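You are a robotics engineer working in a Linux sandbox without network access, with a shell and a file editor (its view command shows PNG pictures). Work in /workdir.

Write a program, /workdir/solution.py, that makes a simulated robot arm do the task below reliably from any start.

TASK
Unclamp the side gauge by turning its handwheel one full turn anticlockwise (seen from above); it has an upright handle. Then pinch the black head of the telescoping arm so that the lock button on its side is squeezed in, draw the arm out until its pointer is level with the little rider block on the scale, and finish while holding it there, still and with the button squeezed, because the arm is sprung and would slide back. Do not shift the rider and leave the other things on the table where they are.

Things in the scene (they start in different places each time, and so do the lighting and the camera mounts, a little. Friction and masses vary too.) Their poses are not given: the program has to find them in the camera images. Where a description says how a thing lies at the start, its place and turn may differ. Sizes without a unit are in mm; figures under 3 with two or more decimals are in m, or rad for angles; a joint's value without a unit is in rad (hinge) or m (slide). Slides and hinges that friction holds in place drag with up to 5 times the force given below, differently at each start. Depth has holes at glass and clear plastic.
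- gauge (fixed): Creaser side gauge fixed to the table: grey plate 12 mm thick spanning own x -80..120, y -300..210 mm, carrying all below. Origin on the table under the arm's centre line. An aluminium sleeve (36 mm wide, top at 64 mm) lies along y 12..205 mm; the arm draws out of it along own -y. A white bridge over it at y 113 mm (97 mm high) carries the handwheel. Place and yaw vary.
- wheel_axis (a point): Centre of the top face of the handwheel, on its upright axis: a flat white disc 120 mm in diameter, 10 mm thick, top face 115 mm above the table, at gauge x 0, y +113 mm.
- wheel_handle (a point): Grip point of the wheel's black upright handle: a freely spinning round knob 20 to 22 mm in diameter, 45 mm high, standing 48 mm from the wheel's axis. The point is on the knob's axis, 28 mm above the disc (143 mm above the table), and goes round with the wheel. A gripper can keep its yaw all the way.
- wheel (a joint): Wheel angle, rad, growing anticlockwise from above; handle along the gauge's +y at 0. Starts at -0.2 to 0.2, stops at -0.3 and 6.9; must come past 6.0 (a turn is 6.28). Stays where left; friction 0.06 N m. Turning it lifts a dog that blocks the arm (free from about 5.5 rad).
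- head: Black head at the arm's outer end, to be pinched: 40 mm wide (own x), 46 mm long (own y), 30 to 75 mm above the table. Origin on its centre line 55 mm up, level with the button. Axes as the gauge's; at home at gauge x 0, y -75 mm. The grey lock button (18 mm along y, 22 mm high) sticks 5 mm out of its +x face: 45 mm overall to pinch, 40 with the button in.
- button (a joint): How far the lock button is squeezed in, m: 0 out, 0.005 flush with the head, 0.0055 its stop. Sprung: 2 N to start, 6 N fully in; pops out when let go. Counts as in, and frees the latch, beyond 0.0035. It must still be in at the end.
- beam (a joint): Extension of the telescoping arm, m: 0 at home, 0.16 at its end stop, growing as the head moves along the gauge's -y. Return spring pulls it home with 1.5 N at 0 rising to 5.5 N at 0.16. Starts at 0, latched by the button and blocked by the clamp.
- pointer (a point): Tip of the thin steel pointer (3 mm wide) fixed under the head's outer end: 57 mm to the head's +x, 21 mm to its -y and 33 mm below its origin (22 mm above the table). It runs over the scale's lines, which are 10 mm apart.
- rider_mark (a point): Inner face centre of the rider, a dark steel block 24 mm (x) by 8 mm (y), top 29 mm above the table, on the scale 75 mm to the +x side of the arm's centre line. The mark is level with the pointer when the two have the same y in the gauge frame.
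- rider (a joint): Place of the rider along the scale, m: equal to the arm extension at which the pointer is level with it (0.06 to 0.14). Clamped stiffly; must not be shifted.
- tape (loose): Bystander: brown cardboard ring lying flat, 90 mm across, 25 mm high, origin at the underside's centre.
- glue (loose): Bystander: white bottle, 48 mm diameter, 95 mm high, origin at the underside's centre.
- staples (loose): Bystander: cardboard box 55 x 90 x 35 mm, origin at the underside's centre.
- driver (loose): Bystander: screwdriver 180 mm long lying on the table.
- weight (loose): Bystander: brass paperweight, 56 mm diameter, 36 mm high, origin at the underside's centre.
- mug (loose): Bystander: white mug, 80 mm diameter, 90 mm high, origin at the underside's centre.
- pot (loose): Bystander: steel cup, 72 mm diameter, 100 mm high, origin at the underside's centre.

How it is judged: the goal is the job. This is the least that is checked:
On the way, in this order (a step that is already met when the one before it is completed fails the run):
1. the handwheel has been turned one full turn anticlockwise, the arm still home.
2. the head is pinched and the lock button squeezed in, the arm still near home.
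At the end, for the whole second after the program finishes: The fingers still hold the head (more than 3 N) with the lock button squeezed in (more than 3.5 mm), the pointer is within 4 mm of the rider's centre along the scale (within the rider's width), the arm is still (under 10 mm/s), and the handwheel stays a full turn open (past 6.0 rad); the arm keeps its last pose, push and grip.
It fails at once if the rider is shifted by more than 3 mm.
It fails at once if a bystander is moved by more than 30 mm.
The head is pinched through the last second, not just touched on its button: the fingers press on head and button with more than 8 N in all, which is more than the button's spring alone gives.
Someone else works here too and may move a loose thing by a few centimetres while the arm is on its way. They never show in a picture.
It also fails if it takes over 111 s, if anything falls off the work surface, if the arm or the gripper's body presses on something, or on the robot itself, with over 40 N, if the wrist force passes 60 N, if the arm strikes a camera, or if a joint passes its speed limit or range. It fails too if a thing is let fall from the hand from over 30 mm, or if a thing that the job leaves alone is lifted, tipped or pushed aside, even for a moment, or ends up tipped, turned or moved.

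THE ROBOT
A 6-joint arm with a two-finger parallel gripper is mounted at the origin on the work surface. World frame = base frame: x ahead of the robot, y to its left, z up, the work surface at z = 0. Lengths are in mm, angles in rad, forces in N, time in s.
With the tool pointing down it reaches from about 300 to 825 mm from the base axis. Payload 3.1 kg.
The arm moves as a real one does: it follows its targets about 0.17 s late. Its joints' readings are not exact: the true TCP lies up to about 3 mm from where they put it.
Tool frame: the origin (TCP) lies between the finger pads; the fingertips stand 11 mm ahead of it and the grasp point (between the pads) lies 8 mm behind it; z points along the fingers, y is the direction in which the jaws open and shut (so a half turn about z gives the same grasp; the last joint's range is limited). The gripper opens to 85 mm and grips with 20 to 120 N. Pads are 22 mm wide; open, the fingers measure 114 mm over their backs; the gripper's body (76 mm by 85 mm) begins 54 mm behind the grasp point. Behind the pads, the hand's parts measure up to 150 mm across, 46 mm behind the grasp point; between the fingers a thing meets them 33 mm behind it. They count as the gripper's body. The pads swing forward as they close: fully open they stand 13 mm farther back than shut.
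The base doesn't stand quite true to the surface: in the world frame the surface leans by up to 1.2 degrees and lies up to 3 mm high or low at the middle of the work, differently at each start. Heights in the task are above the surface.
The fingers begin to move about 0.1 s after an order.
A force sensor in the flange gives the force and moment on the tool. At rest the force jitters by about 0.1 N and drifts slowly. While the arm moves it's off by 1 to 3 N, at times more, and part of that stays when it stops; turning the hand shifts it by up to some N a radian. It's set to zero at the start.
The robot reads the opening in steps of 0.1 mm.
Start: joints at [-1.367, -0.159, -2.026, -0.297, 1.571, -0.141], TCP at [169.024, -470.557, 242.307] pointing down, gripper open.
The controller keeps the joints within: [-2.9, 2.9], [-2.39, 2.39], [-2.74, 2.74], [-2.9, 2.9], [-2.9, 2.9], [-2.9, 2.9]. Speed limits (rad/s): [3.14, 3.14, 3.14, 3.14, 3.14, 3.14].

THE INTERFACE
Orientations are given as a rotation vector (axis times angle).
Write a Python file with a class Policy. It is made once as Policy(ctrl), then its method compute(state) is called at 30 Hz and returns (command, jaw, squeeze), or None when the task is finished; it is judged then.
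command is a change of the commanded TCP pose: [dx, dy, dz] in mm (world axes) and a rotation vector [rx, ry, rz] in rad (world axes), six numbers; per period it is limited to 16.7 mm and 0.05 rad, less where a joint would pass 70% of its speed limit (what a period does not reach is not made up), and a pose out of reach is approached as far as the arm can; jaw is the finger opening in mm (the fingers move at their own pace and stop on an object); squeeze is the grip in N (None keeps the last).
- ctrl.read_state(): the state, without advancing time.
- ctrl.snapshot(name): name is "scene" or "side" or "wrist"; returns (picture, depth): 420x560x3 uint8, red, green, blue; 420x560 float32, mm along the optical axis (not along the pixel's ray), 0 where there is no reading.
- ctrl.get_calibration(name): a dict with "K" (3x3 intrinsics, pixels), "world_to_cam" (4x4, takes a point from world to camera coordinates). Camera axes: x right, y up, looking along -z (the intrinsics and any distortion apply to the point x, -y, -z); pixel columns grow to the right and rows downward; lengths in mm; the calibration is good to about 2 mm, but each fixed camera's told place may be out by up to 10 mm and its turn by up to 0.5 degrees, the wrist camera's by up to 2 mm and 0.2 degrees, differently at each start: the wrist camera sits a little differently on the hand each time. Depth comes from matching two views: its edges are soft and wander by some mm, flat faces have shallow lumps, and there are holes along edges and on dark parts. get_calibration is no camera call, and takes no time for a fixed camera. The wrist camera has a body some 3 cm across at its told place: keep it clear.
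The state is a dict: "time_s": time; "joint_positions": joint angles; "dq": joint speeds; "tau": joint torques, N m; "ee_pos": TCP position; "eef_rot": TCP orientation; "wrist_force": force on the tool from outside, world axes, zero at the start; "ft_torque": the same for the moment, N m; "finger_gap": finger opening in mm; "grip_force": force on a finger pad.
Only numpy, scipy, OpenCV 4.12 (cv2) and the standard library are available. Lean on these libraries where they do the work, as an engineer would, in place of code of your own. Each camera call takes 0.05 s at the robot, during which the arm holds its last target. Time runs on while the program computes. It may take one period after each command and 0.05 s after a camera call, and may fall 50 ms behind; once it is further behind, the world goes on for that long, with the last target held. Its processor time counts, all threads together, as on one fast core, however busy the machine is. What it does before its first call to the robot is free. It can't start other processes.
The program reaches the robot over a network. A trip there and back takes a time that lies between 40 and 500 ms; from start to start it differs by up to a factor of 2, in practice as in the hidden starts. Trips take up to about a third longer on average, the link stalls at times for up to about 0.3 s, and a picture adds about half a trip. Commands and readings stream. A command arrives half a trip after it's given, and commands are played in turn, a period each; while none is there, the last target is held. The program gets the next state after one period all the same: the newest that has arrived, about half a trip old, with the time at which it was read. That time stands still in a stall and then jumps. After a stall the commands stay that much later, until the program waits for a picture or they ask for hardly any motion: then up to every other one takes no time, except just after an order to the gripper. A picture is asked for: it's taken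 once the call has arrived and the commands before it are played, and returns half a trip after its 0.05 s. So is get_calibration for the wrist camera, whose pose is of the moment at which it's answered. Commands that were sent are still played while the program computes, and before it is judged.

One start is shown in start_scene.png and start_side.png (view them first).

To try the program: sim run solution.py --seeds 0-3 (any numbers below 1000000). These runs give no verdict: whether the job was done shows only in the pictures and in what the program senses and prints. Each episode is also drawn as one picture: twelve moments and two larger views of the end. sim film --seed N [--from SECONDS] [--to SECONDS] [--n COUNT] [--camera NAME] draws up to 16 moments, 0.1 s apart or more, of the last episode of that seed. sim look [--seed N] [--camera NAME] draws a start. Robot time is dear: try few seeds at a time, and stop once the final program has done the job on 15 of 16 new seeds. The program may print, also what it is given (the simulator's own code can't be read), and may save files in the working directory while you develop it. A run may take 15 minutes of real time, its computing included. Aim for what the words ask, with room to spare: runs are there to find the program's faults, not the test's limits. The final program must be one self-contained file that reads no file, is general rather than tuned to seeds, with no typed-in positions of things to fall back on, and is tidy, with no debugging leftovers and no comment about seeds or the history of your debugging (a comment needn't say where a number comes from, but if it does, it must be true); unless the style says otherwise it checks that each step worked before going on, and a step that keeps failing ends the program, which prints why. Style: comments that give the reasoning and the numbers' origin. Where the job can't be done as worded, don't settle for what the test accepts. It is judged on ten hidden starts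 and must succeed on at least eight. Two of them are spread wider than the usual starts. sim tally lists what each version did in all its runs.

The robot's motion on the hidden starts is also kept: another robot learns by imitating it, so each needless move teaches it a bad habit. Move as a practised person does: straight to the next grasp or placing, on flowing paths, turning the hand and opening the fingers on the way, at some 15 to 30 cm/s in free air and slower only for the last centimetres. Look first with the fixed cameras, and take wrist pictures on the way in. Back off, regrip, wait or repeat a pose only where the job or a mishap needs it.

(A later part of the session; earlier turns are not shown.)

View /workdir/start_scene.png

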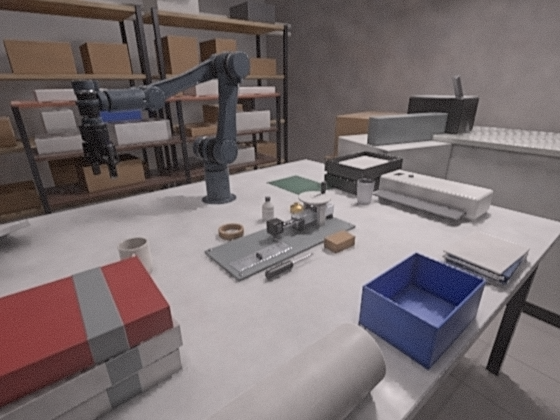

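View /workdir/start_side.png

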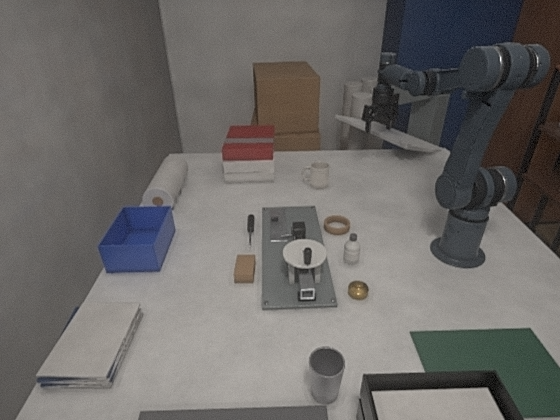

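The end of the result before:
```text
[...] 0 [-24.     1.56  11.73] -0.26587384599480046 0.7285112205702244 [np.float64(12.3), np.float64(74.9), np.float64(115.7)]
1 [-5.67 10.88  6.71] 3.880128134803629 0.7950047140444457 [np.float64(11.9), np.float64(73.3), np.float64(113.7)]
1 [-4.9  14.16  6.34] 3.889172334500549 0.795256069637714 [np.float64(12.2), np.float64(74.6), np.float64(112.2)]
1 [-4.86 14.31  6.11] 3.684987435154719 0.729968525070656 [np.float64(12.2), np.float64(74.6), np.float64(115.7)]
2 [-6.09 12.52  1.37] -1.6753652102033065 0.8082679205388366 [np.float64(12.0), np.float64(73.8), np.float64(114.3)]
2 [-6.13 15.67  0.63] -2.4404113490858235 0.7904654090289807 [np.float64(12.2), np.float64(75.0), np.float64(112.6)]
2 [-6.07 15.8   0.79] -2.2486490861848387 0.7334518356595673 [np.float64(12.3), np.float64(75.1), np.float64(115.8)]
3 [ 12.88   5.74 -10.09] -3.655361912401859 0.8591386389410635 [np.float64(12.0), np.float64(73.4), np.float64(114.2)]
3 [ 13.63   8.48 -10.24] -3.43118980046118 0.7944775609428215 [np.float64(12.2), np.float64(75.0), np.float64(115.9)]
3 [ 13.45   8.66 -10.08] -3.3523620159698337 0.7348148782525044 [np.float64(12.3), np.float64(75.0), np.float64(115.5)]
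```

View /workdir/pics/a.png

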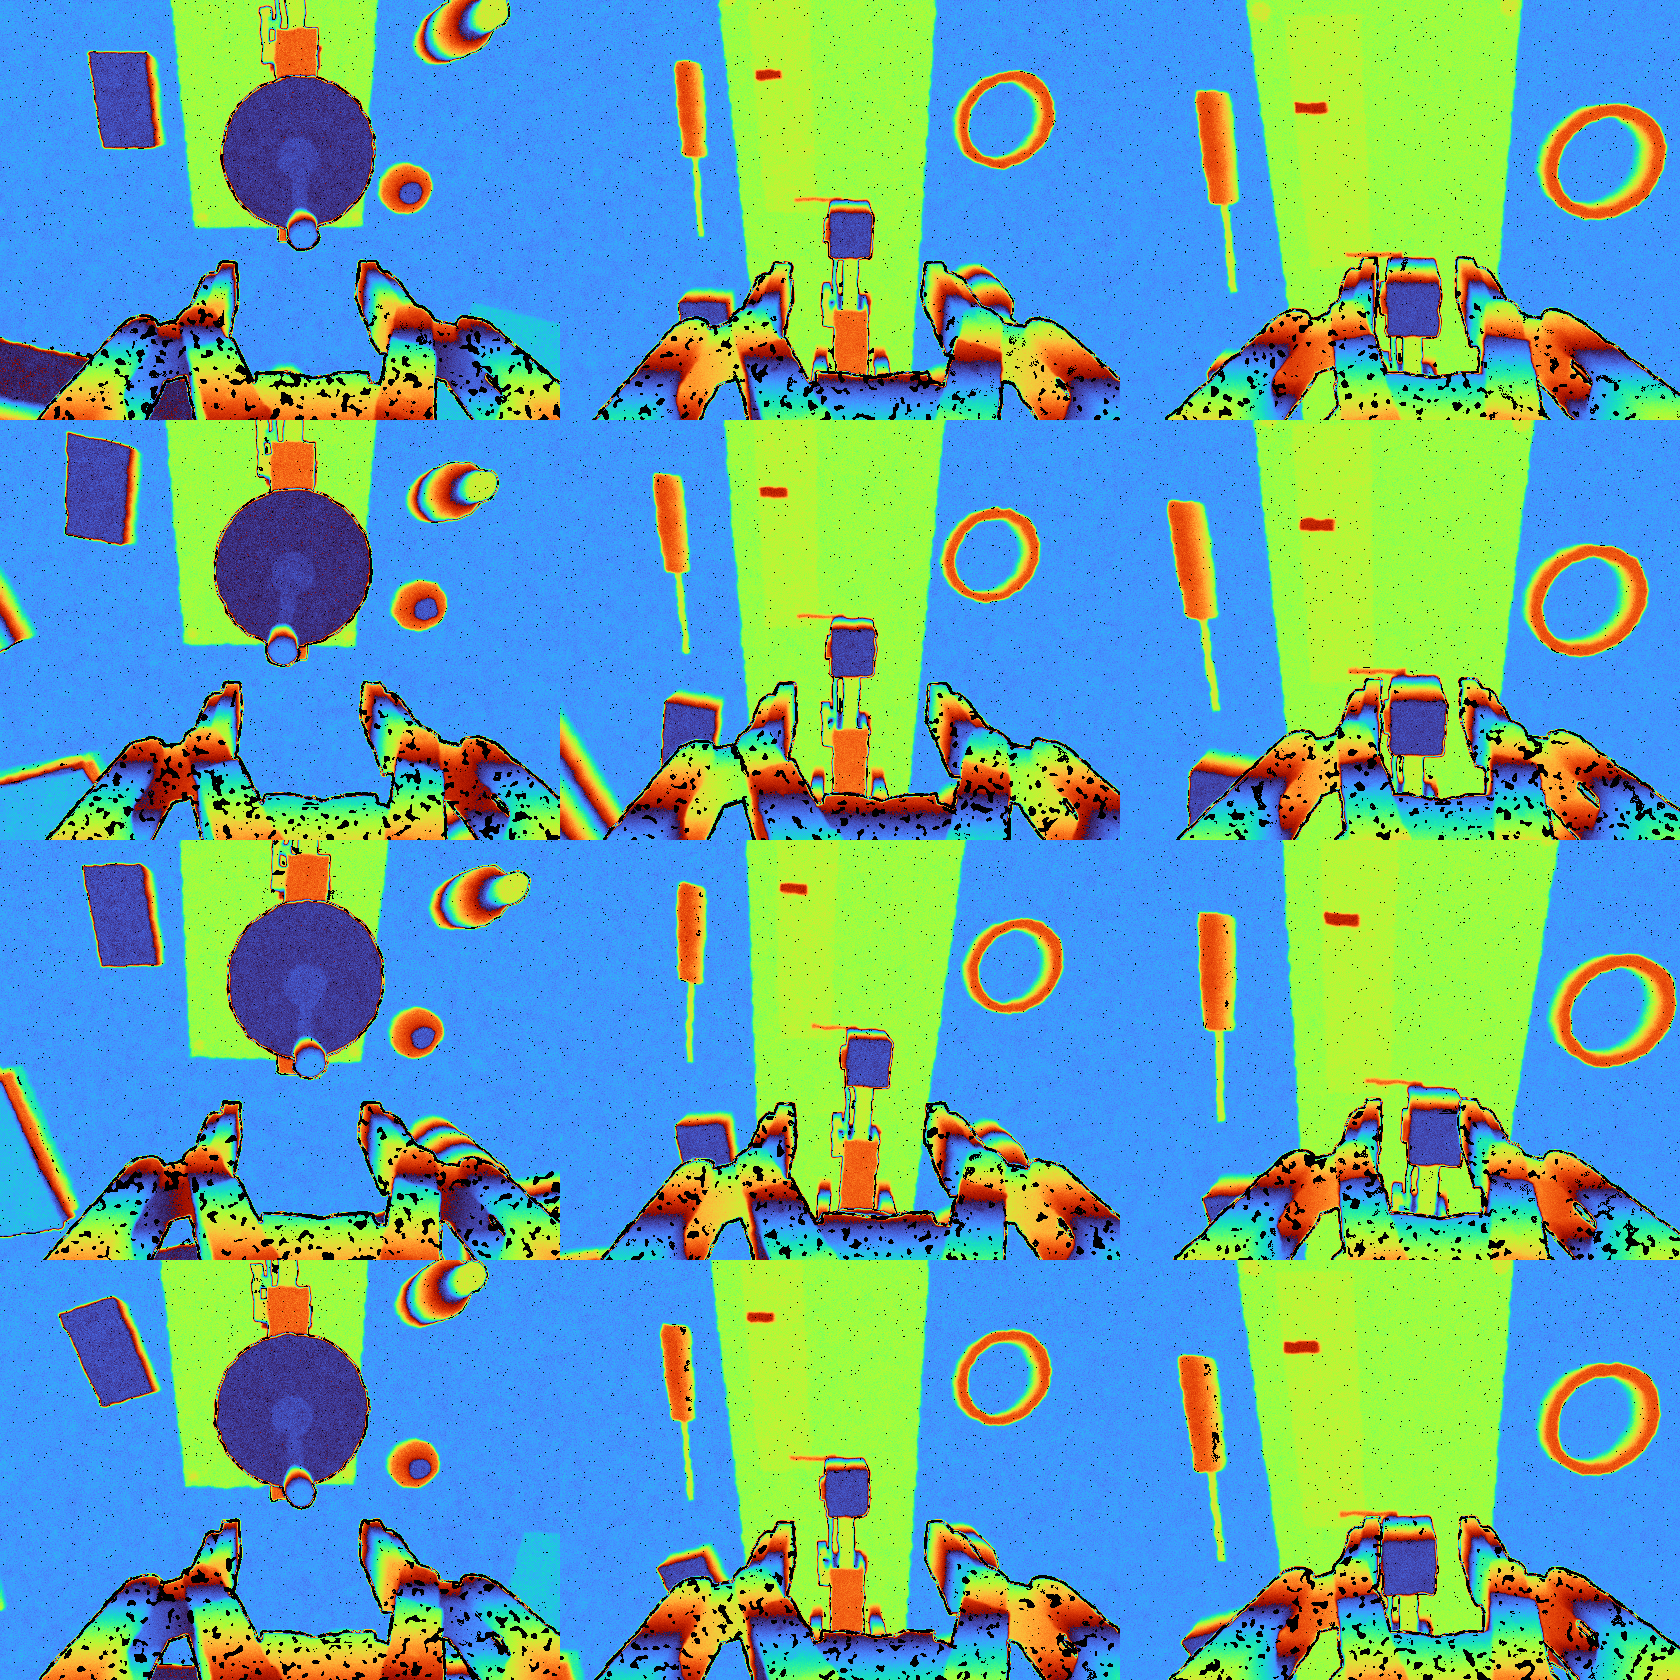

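```bash
cd /workdir; cat > solution.py <<'E'
"""Unclamp the side gauge, then draw its arm out to the rider and hold it there.

1. A fixed camera places the gauge to a centimetre or two.
2. A wrist picture from above the handle gives the wheel's axis and the handle.
   The hand grips the handle and carries it once round, keeping its yaw.
3. A wrist picture on the way down to the head gives head, pointer and rider.
   The hand pinches the head and draws it out by the pointer-to-rider distance.
4. A last wrist picture checks the pointer against the rider.

Everything is measured in depth, as heights above the table, so lighting and
colour do not matter. Units are mm, rad, N and s. "Gauge frame" is the frame of
the task description: z up from the table, the arm drawing out along -y.
"""
from dataclasses import dataclass

import cv2
import numpy as np
from scipy.optimize import least_squares
from scipy.spatial.transform import Rotation

# The gauge, from the task description, in the gauge frame.
PLATE_X, PLATE_Y, PLATE_TOP = (-80.0, 120.0), (-300.0, 210.0), 12.0
AXIS = np.array([0.0, 113.0])
DISC_RADIUS, DISC_TOP = 60.0, 115.0
CRANK, HANDLE_TOP = 48.0, 160.0
HEAD = np.array([0.0, -75.0])
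HEAD_TOP, BUTTON_HEIGHT = 75.0, 55.0
POINTER_AHEAD = 21.0                  # of the head's origin, towards -y
RIDER_X, RIDER_TOP = 75.0, 29.0
RIDER_RANGE = (60.0, 140.0)
WHEEL_STOP = 6.9

# The robot, from its description. Commands are increments on the start pose;
# the measured pose cannot stand in for it, as the arm starts some mm sagged.
PERIOD = 1 / 30
START_TCP = np.array([169.024, -470.557, 242.307])
START_YAW = -1.367 + 0.141            # of tool x: first joint minus last joint
GRASP_BEHIND_TCP = 8.0

# Hand pointing down, jaws across the gauge, camera on the -y side. That pinches
# the button, keeps the camera clear of the wheel and shows it the pointer.
HAND_IN_GAUGE = np.array([[0.0, -1, 0], [-1, 0, 0], [0, 0, -1]])

# TCP places in the gauge frame.
# 50 mm of air between fingertips and handle covers the fixed cameras' error.
WHEEL_VIEW = np.array([0.0, AXIS[1] + CRANK, 220.0])
# The camera sees 15 degrees past the vertical: enough here for the farthest rider.
HEAD_VIEW = np.array([0.0, -100.0, 180.0])
# 3 mm above the handle's grip point, so the fingertips clear the disc by 12 mm.
HANDLE_TCP_Z = 146.0 - GRASP_BEHIND_TCP
HEAD_TCP_Z = BUTTON_HEIGHT + 2.0 - GRASP_BEHIND_TCP

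# Openings leave at least 9 mm a side. The handle gets the lightest grip, so that
# it slips before forces build up; the head gets several times the 6 N of the
# button and the 5.5 N of the return spring.
HANDLE_JAW, HANDLE_GRIP, HANDLE_GAP = 50.0, 20.0, (17.0, 25.0)
HEAD_JAW, HEAD_GRIP = 68.0, 50.0
HEAD_GAP = (37.0, 41.2)               # 40 with the button flush, 41.5 at its 3.5 mm

FREE_SPEED, NEAR_SPEED, TURN_SPEED, DRAW_SPEED = 280.0, 160.0, 100.0, 90.0
FORCE_LIMIT = 40.0                    # well short of the wrist's 60 N
LEVEL_TOLERANCE = 1.5                 # of the 4 mm allowed
TRIES = 3


class StepFailed(Exception):
    """A step did not work; the message says why."""


def rot_z(angle):
    return Rotation.from_rotvec([0, 0, angle]).as_matrix()


@dataclass
class Pose:
    """A frame's axes (columns of rot) and origin in its parent frame."""
    rot: np.ndarray
    pos: np.ndarray

    def to_parent(self, points):
        return np.asarray(points) @ self.rot.T + self.pos

    def to_local(self, points):
        return (np.asarray(points) - self.pos) @ self.rot

    def __matmul__(self, other):
        return Pose(self.rot @ other.rot, self.to_parent(other.pos))

    def inverse(self):
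        return Pose(self.rot.T, -self.pos @ self.rot)


def tool_pose(state):
    return Pose(Rotation.from_rotvec(state["eef_rot"]).as_matrix(), np.array(state["ee_pos"]))


def camera_pose(calibration):
    matrix = np.asarray(calibration["world_to_cam"])
    return Pose(matrix[:3, :3], matrix[:3, 3]).inverse()


def planar(x, y, yaw=0.0):
    return Pose(rot_z(yaw), np.array([x, y, 0.0]))


# ---------------------------------------------------------------- perception

class DepthView:
    """A depth picture with the pose it was taken from."""

    def __init__(self, depth, intrinsics, camera):
        # A 3x3 median fills the single-pixel holes and leaves edges in place.
        self.depth = cv2.medianBlur(np.ascontiguousarray(depth, np.float32), 3)
        row, col = np.indices(depth.shape, np.float32)
        (fx, _, cx), (_, fy, cy), _ = np.asarray(intrinsics, np.float32)
        self.rays = np.dstack([(col - cx) / fx, (cy - row) / fy, -np.ones_like(col)])
        self.camera = camera

    def points(self, frame):
        """Each pixel's point in the frame; holes are put far below the table."""
        camera = frame.inverse() @ self.camera
        points = cv2.transform(self.rays * self.depth[..., None], np.c_[camera.rot, camera.pos])
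        points[self.depth <= 0] = -1e4
        return points

    def at_height(self, frame, pixels, height):
        """x, y where the pixels' rays meet a known height: free of depth noise."""
        camera = frame.inverse() @ self.camera
        rays = self.rays[pixels] @ camera.rot.T
        return camera.pos[:2] + rays[:, :2] * ((height - camera.pos[2]) / rays[:, 2:])


def largest_blob(mask, least_pixels, what):
    count, labels, stats, _ = cv2.connectedComponentsWithStats(mask.astype(np.uint8))
    areas = stats[1:, cv2.CC_STAT_AREA]
    if count < 2 or areas.max() < least_pixels:
        raise StepFailed(f"cannot see the {what}")
    return labels == 1 + areas.argmax()


def outline(blob):
    """Pixel indices of a blob's outer edge."""
    contours, _ = cv2.findContours(blob.astype(np.uint8), cv2.RETR_EXTERNAL, cv2.CHAIN_APPROX_NONE)
    col, row = max(contours, key=len)[:, 0].T
    return row, col


def in_box(points, x, y, z):
    return cv2.inRange(points, (x[0], y[0], z[0]), (x[1], y[1], z[1])) > 0


def level(frame, points, tolerances):
    """Tilt and lift the frame onto the table, given points (in it) near the table."""
    if len(points) < 200:
        raise StepFailed("cannot see the table")
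    terms = np.c_[points[:, :2], np.ones(len(points))]
    # Start low: whatever is not table stands on it.
    plane = np.array([0.0, 0.0, np.percentile(points[:, 2], 35)])
    for tolerance in tolerances:
        near = np.abs(terms @ plane - points[:, 2]) < tolerance
        plane = np.linalg.lstsq(terms[near], points[near, 2], rcond=None)[0]
    tilt = Rotation.from_rotvec([plane[1], -plane[0], 0]).as_matrix()
    return frame @ Pose(tilt, np.array([0, 0, plane[2]]))


def locate_gauge(view):
    """Rough gauge frame from a fixed camera: the disc, then the turn about it."""
    world, reach, cell = planar(0, 0), 1000.0, 5.0
    points = view.points(world)
    points = points[in_box(points, (100, reach), (-reach, reach), (-50, 220))]
    sample = points[::7]
    table = level(world, sample[np.abs(sample[:, 2]) < 45], (20, 10, 6, 4, 4))
    points = table.to_local(points)
    xy, height = points[:, :2], points[:, 2]

    # Seen from above, the disc is a filled circle at its height with a clear ring round it.
    top = xy[np.abs(height - DISC_TOP) < 10]
    edges = np.arange(-reach, reach + 1, cell)
    filled = (np.histogram2d(*top.T, bins=(edges, edges))[0] > 0).astype(np.float32)
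    filled = cv2.morphologyEx(filled, cv2.MORPH_CLOSE, np.ones((3, 3)))
    radius = np.hypot(*np.mgrid[-20:21, -20:21]) * cell
    inside, ring = radius < DISC_RADIUS - 2, (radius > DISC_RADIUS + 10) & (radius < 100)
    match = cv2.filter2D(filled, -1, inside / inside.sum() - 1.5 * ring / ring.sum())
    if match.max() < 0.55:
        raise StepFailed("cannot find the handwheel")
    axis = edges[list(np.unravel_index(match.argmax(), match.shape))] + cell / 2

    # The right turn about the axis puts plate under the plate's outline and a
    # raised block at the head's place. Each half of the score is at most 1.
    offset = xy - axis
    distance = np.hypot(*offset.T)
    low = np.flatnonzero((distance > 100) & (distance < 420) & (height < 20))[::4]
    plate_high = np.abs(height[low] - PLATE_TOP) < PLATE_TOP / 2
    raised = (np.abs(distance - (AXIS - HEAD)[1]) < 30) & (np.abs(height - 65) < 20)
    low_xy, raised_xy = offset[low], offset[raised]

    def score(yaw):
        turn = rot_z(yaw)[:2, :2]
        x, y = (low_xy @ turn + AXIS).T
        on_plate = (x > PLATE_X[0]) & (x < PLATE_X[1]) & (y > PLATE_Y[0]) & (y < PLATE_Y[1])
        on_head = np.all(np.abs(raised_xy @ turn + AXIS - HEAD) < 26, axis=1)
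        return plate_high[on_plate].sum() / max(on_plate.sum(), 20) + min(on_head.sum() / 60, 1)

    yaw = max(np.radians(np.arange(-180, 180, 2)), key=score)
    if score(yaw) < 1.2:
        raise StepFailed("cannot tell how the gauge is turned")
    return table @ planar(*axis, yaw) @ planar(*-AXIS)


def square_up(view, gauge):
    """Refine the frame's tilt and height on the table, its yaw and x on the plate's long edges."""
    sample = view.points(gauge)[::5, ::5]
    gauge = level(gauge, sample[np.abs(sample[..., 2]) < 35], (8, 5, 4, 3, 3))
    points = view.points(gauge)
    height = points[..., 2]
    # Edge pixels: plate with bare table beside it and nothing taller close by.
    kernel = np.ones((3, 3), np.uint8)
    plate = height > PLATE_TOP / 2
    edge = (plate & (cv2.erode(plate.astype(np.uint8), kernel) == 0)
            & (cv2.dilate(height, kernel, iterations=3) < PLATE_TOP + 4)
            & (cv2.erode(height, kernel, iterations=3) > -5))
    xy = view.at_height(gauge, edge, PLATE_TOP)
    middle, half_width = np.mean(PLATE_X), np.ptp(PLATE_X) / 2
    xy = xy[(np.abs(np.abs(xy[:, 0] - middle) - half_width) < 40)
            & (xy[:, 1] > PLATE_Y[0]) & (xy[:, 1] < PLATE_Y[1])]
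    if len(xy) < 100:
        raise StepFailed("cannot see the plate's edges")

    def misfit(guess):
        shift, yaw, blur = guess
        return np.abs(xy @ [np.cos(yaw), np.sin(yaw)] - shift - middle) - half_width - blur

    # Tighten gradually, so that the edges of things beside the plate drop out.
    fit = np.zeros(3)
    for scale in (10.0, 3.0, 1.0):
        fit = least_squares(misfit, fit, loss="cauchy", f_scale=scale, x_scale=[1, 0.01, 1]).x
    if np.sum(np.abs(misfit(fit)) < 2) < 100 or abs(fit[2]) > 4:
        raise StepFailed("the plate's edges do not fit the gauge")
    return gauge @ planar(0, 0, fit[1]) @ planar(fit[0], 0)


def fit_circle(xy):
    """Centre and radius, disregarding stray stretches of the outline."""
    start = xy.mean(axis=0)
    fit = least_squares(lambda c: np.hypot(*(xy - c[:2]).T) - c[2],
                        [*start, np.hypot(*(xy - start).T).mean()], loss="cauchy").x
    return fit[:2], fit[2]


def measure_wheel(view, gauge):
    """Gauge frame, centred on the wheel's axis, and the wheel's angle (modulo a turn)."""
    gauge = square_up(view, gauge)
    points = view.points(gauge)
    x, y = (-100, 100), AXIS[1] + np.array([-100, 100])
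    disc = largest_blob(in_box(points, x, y, (DISC_TOP - 12, DISC_TOP + 8)), 5000, "disc")
    axis, radius = fit_circle(view.at_height(gauge, outline(disc), DISC_TOP))
    top = largest_blob(in_box(points, x, y, (HANDLE_TOP - 7, HANDLE_TOP + 8)), 150, "handle")
    crank = fit_circle(view.at_height(gauge, outline(top), HANDLE_TOP))[0] - axis
    if abs(radius - DISC_RADIUS) > 4 or abs(np.hypot(*crank) - CRANK) > 5:
        raise StepFailed("what is seen does not have the handwheel's size")
    return gauge @ planar(*(axis - AXIS)), np.arctan2(-crank[0], crank[1])


def measure_head(view, gauge):
    """Gauge frame, shifted to put the head exactly at its home place."""
    gauge = square_up(view, gauge)
    box = in_box(view.points(gauge), (-40, 40), HEAD[1] + np.array([-40, 40]),
                 (HEAD_TOP - 5, HEAD_TOP + 5))
    top = view.at_height(gauge, largest_blob(box, 800, "head"), HEAD_TOP)
    centre = np.percentile(top, [5, 95], axis=0).mean(axis=0)
    return gauge @ planar(*(centre - HEAD))


def measure_rider(view, gauge):
    """The rider's centre along the scale, as y in the gauge frame."""
    level_at_home = HEAD[1] - POINTER_AHEAD
    y = (level_at_home - RIDER_RANGE[1] - 15, level_at_home - RIDER_RANGE[0] + 15)
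    box = in_box(view.points(gauge), (RIDER_X - 11, RIDER_X + 30), y, (RIDER_TOP - 6, RIDER_TOP + 6))
    return view.at_height(gauge, largest_blob(box, 60, "rider"), RIDER_TOP)[:, 1].mean()


def measure_pointer(view, gauge, expected_y):
    """The pointer's y in the gauge frame, from its outer part, clear of the finger."""
    points = view.points(gauge)
    box = in_box(points, (36, 56), (expected_y - 10, expected_y + 8), (17.5, 28))
    return view.at_height(gauge, largest_blob(box, 20, "pointer"), 22.0)[:, 1].mean()
E
cat > dev/off.py <<'E'
import sys,pickle,time;sys.path.insert(0,'.')
from solution import *
np.set_printoptions(precision=2,suppress=True,linewidth=200)
def V(w): return DepthView(w[1],w[2]['K'],camera_pose(w[2]))
def show(n,g,*a): print('  ',n,g.pos,round(np.degrees(np.arctan2(g.rot[1,0],g.rot[0,0])),2),np.degrees(g.rot[:2,2]),*a)
for k in range(4):
    D=pickle.load(open(f'data/w{k}.pkl','rb'));print(k)
    show('scene',locate_gauge(V(D['scene'])))
    t=time.process_time();g=locate_gauge(V(D['side']));show('side',g,time.process_time()-t)
    t=time.process_time();g,a=measure_wheel(V(D['w'][0]),g);show('wheel',g,a,time.process_time()-t)
    for w in D['w'][1:]:
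        v=V(w);t=time.process_time();h=measure_head(v,g);show('head',h,g.to_local(h.to_parent([0,-75,55])),measure_rider(v,h),measure_pointer(v,h,-96),time.process_time()-t)
    P=v.points(h);m=in_box(P,(45,110),(-250,-140),(24,35));print('   rider x',np.percentile(P[m][:,0],[2,98]),np.median(P[m][:,2]))
    m=in_box(P,(30,70),(-105,-90),(17,28));print('   ptr',np.percentile(P[m],[2,50,98],axis=0).T.ravel())
    for w in D['w']:
        P=V(w).points(tool_pose(w[3]));gap=w[3]['finger_gap'];r=[]
        for s in(-1,1):
            m=in_box(P,(-8,8),sorted((s*(gap/2-6),s*(gap/2+6))),(-22,0));r.append(np.median(P[m][:,1]))
            m=in_box(P,(5,18),sorted((s*(gap/2-2),s*(gap/2+8))),(-22,0));r.append(np.percentile(P[m][:,0],70))
        print('   fingers',gap,np.array(r),(r[0]+r[2])/2)
E
python3 dev/off.py
```

```text
0
   scene [554.76  62.88  -3.26] 14.0 [ 0.95 -0.28]
   side [554.71  57.84  -1.99] 14.0 [1.22 0.18] 0.03610880800000005
   wheel [556.38  61.18  -2.17] 15.18 [1.4  0.08] 0.04536880184469612 0.022831539999999872
   head [557.53  61.54  -1.58] 15.11 [ 1.37 -0.08] [  1.03 -75.08  55.43] -215.53817933603764 -94.51374542728944 0.018658355000000126
   head [558.09  60.34  -1.55] 15.2 [ 1.38 -0.09] [  1.38 -76.39  55.46] -214.9074448209724 -92.77342929703963 0.017088043999999858
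   rider x [63.48 85.49] 28.336458
   ptr [ 30.65  43.72  57.47 -94.3  -93.36 -90.69  17.32  22.34  26.06]
   fingers 59.943999999999996 [-30.96  11.8   28.79  11.65] -1.0847702
   fingers 65.01799999999999 [-33.87  11.79  31.26  11.56] -1.3066101
   fingers 40.001999999999995 [-21.37  11.71  18.94  11.36] -1.2162552
1
   scene [577.56 -54.92  17.4 ] -17.99 [ 0.46 -1.05]
   side [581.33 -46.08  -2.96] -16.0 [ 0.5  -0.84] 0.03445167599999999
   wheel [575.4  -52.89   2.88] -16.93 [ 0.32 -0.63] -0.15446590906455743 0.020357570000000047
   head [576.66 -53.62   2.76] -16.85 [ 0.28 -0.81] [  1.53 -75.51  54.66] -210.79149368182013 -93.97035124585275 0.01720426400000008
   head [576.   -54.82   2.55] -16.9 [ 0.28 -0.82] [  1.19 -76.86  54.43] -210.50858491892458 -93.12419054643945 0.019393883
   rider x [63.41 86.1 ] 28.374905
   ptr [ 31.17  43.69  56.24 -94.72 -93.51 -90.54  17.54  22.12  23.74]
   fingers 59.943999999999996 [-29.03  11.66  30.68  11.64] 0.82721996
   fingers 65.01799999999999 [-31.5   11.69  33.41  11.64] 0.9552336
   fingers 40.001999999999995 [-19.04  11.7   20.72  11.7 ] 0.8380909
2
   scene [546.35  88.84   4.04] -16.0 [-0.12 -1.34]
   side [565.13  87.8   -4.8 ] -14.0 [-0.53 -0.97] 0.033701706
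   wheel [546.66  80.43  -0.93] -14.41 [ 0.35 -0.72] 0.05550931367892184 0.02273679999999989
   head [547.87  82.32  -1.43] -14.27 [ 0.35 -0.9 ] [  0.94 -73.04  54.26] -221.47596919008592 -93.62969253209715 0.017942354000000105
   head [550.03  78.71  -1.28] -14.51 [ 0.35 -0.91] [  3.61 -76.01  54.45] -221.5671725734626 -94.14041720418076 0.01816523499999989
   rider x [61.56 84.56] 28.710884
   ptr [ 30.42  42.08  55.08 -95.83 -94.48 -90.48  17.28  21.79  23.55]
   fingers 59.943999999999996 [-29.49  10.92  30.28  10.76] 0.39208126
   fingers 65.01799999999999 [-31.81  10.8   32.91  10.87] 0.5484724
   fingers 40.001999999999995 [-19.49  10.87  20.3   10.58] 0.40618992
3
   scene [567.37  34.48  -6.65] -0.0 [-1.2  -0.21]
   side [571.32  39.59   4.41] 2.0 [-1.21  0.17] 0.03429432599999993
   wheel [567.74  37.87  -2.58] 2.64 [-0.73 -0.34] 0.05470411617528796 0.018624267999999944
   head [568.71  37.89  -2.15] 2.5 [-0.78 -0.49] [  0.74 -75.16  55.23] -227.7144156517477 -94.01807686372099 0.016073702999999995
   head [569.28  36.96  -2.07] 2.51 [-0.77 -0.5 ] [  1.28 -76.13  55.29] -227.7224863098105 -93.3324386852215 0.016949490999999872
   rider x [63.06 86.94] 28.612986
   ptr [ 30.85  43.5   56.93 -95.01 -93.93 -90.33  17.21  22.09  25.83]
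   fingers 59.943999999999996 [-29.75  12.45  30.2   12.3 ] 0.22422409
   fingers 65.01799999999999 [-32.22  12.4   32.72  12.1 ] 0.2488842
   fingers 40.001999999999995 [-19.6   12.57  20.42  12.47] 0.41203022
```

```bash
cd /workdir; cat > dev/ov.py <<'E'
import sys,pickle,time;sys.path.insert(0,'.')
from solution import *
def V(w): return DepthView(w[1],w[2]['K'],camera_pose(w[2]))
def ortho(w,g,z,x0,x1,y0,y1,s=6,src=None):
    y,x=np.mgrid[y0:y1:1/s,x1:x0:-1/s];P=np.dstack([x,y,np.full_like(x,z)])
    c=camera_pose(w[2]).to_local(g.to_parent(P));K=w[2]['K']
    u=K[0,2]+K[0,0]*c[...,0]/-c[...,2];v=K[1,2]-K[1,1]*c[...,1]/-c[...,2]
    im=cv2.remap(w[0][...,::-1].copy() if src is None else src,u.astype('f4'),v.astype('f4'),cv2.INTER_CUBIC)
    return im,(lambda x,y:(int((x1-x)*s),int((y-y0)*s)))
if __name__=='__main__':
  rows=[]
  for k in range(4):
    D=pickle.load(open(f'data/w{k}.pkl','rb'))
    g=locate_gauge(V(D['side']));g,a=measure_wheel(V(D['w'][0]),g)
    w=D['w'][1];v=V(w);h=measure_head(v,g);r=measure_rider(v,h);p=measure_pointer(v,h,-96);R=[]
    im,f=ortho(w,h,75,-35,35,-110,-40);im=cv2.convertScaleAbs(im,alpha=1.8);cv2.rectangle(im,f(-20,-98),f(20,-52),(0,0,255));R.append(im)
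    im,f=ortho(w,h,22,10,80,-130,-60);cv2.line(im,f(57,p),f(80,p),(0,255,0));cv2.line(im,f(57,-96),f(80,-96),(0,0,255));R.append(im)
    im,f=ortho(w,h,29,40,110,round(r)-35,round(r)+35);cv2.rectangle(im,f(63,r-4),f(87,r+4),(0,0,255));R.append(im)
    im,f=ortho(D['w'][0],g,115,-70,70,43,183,3);cv2.circle(im,f(0,113),180,(0,0,255));R.append(im)
    rows.append(np.hstack([x[:420,:420] for x in R]))
  cv2.imwrite('pics/a.png',np.vstack(rows))
E
python3 dev/ov.py
```

View /workdir/pics/a.png

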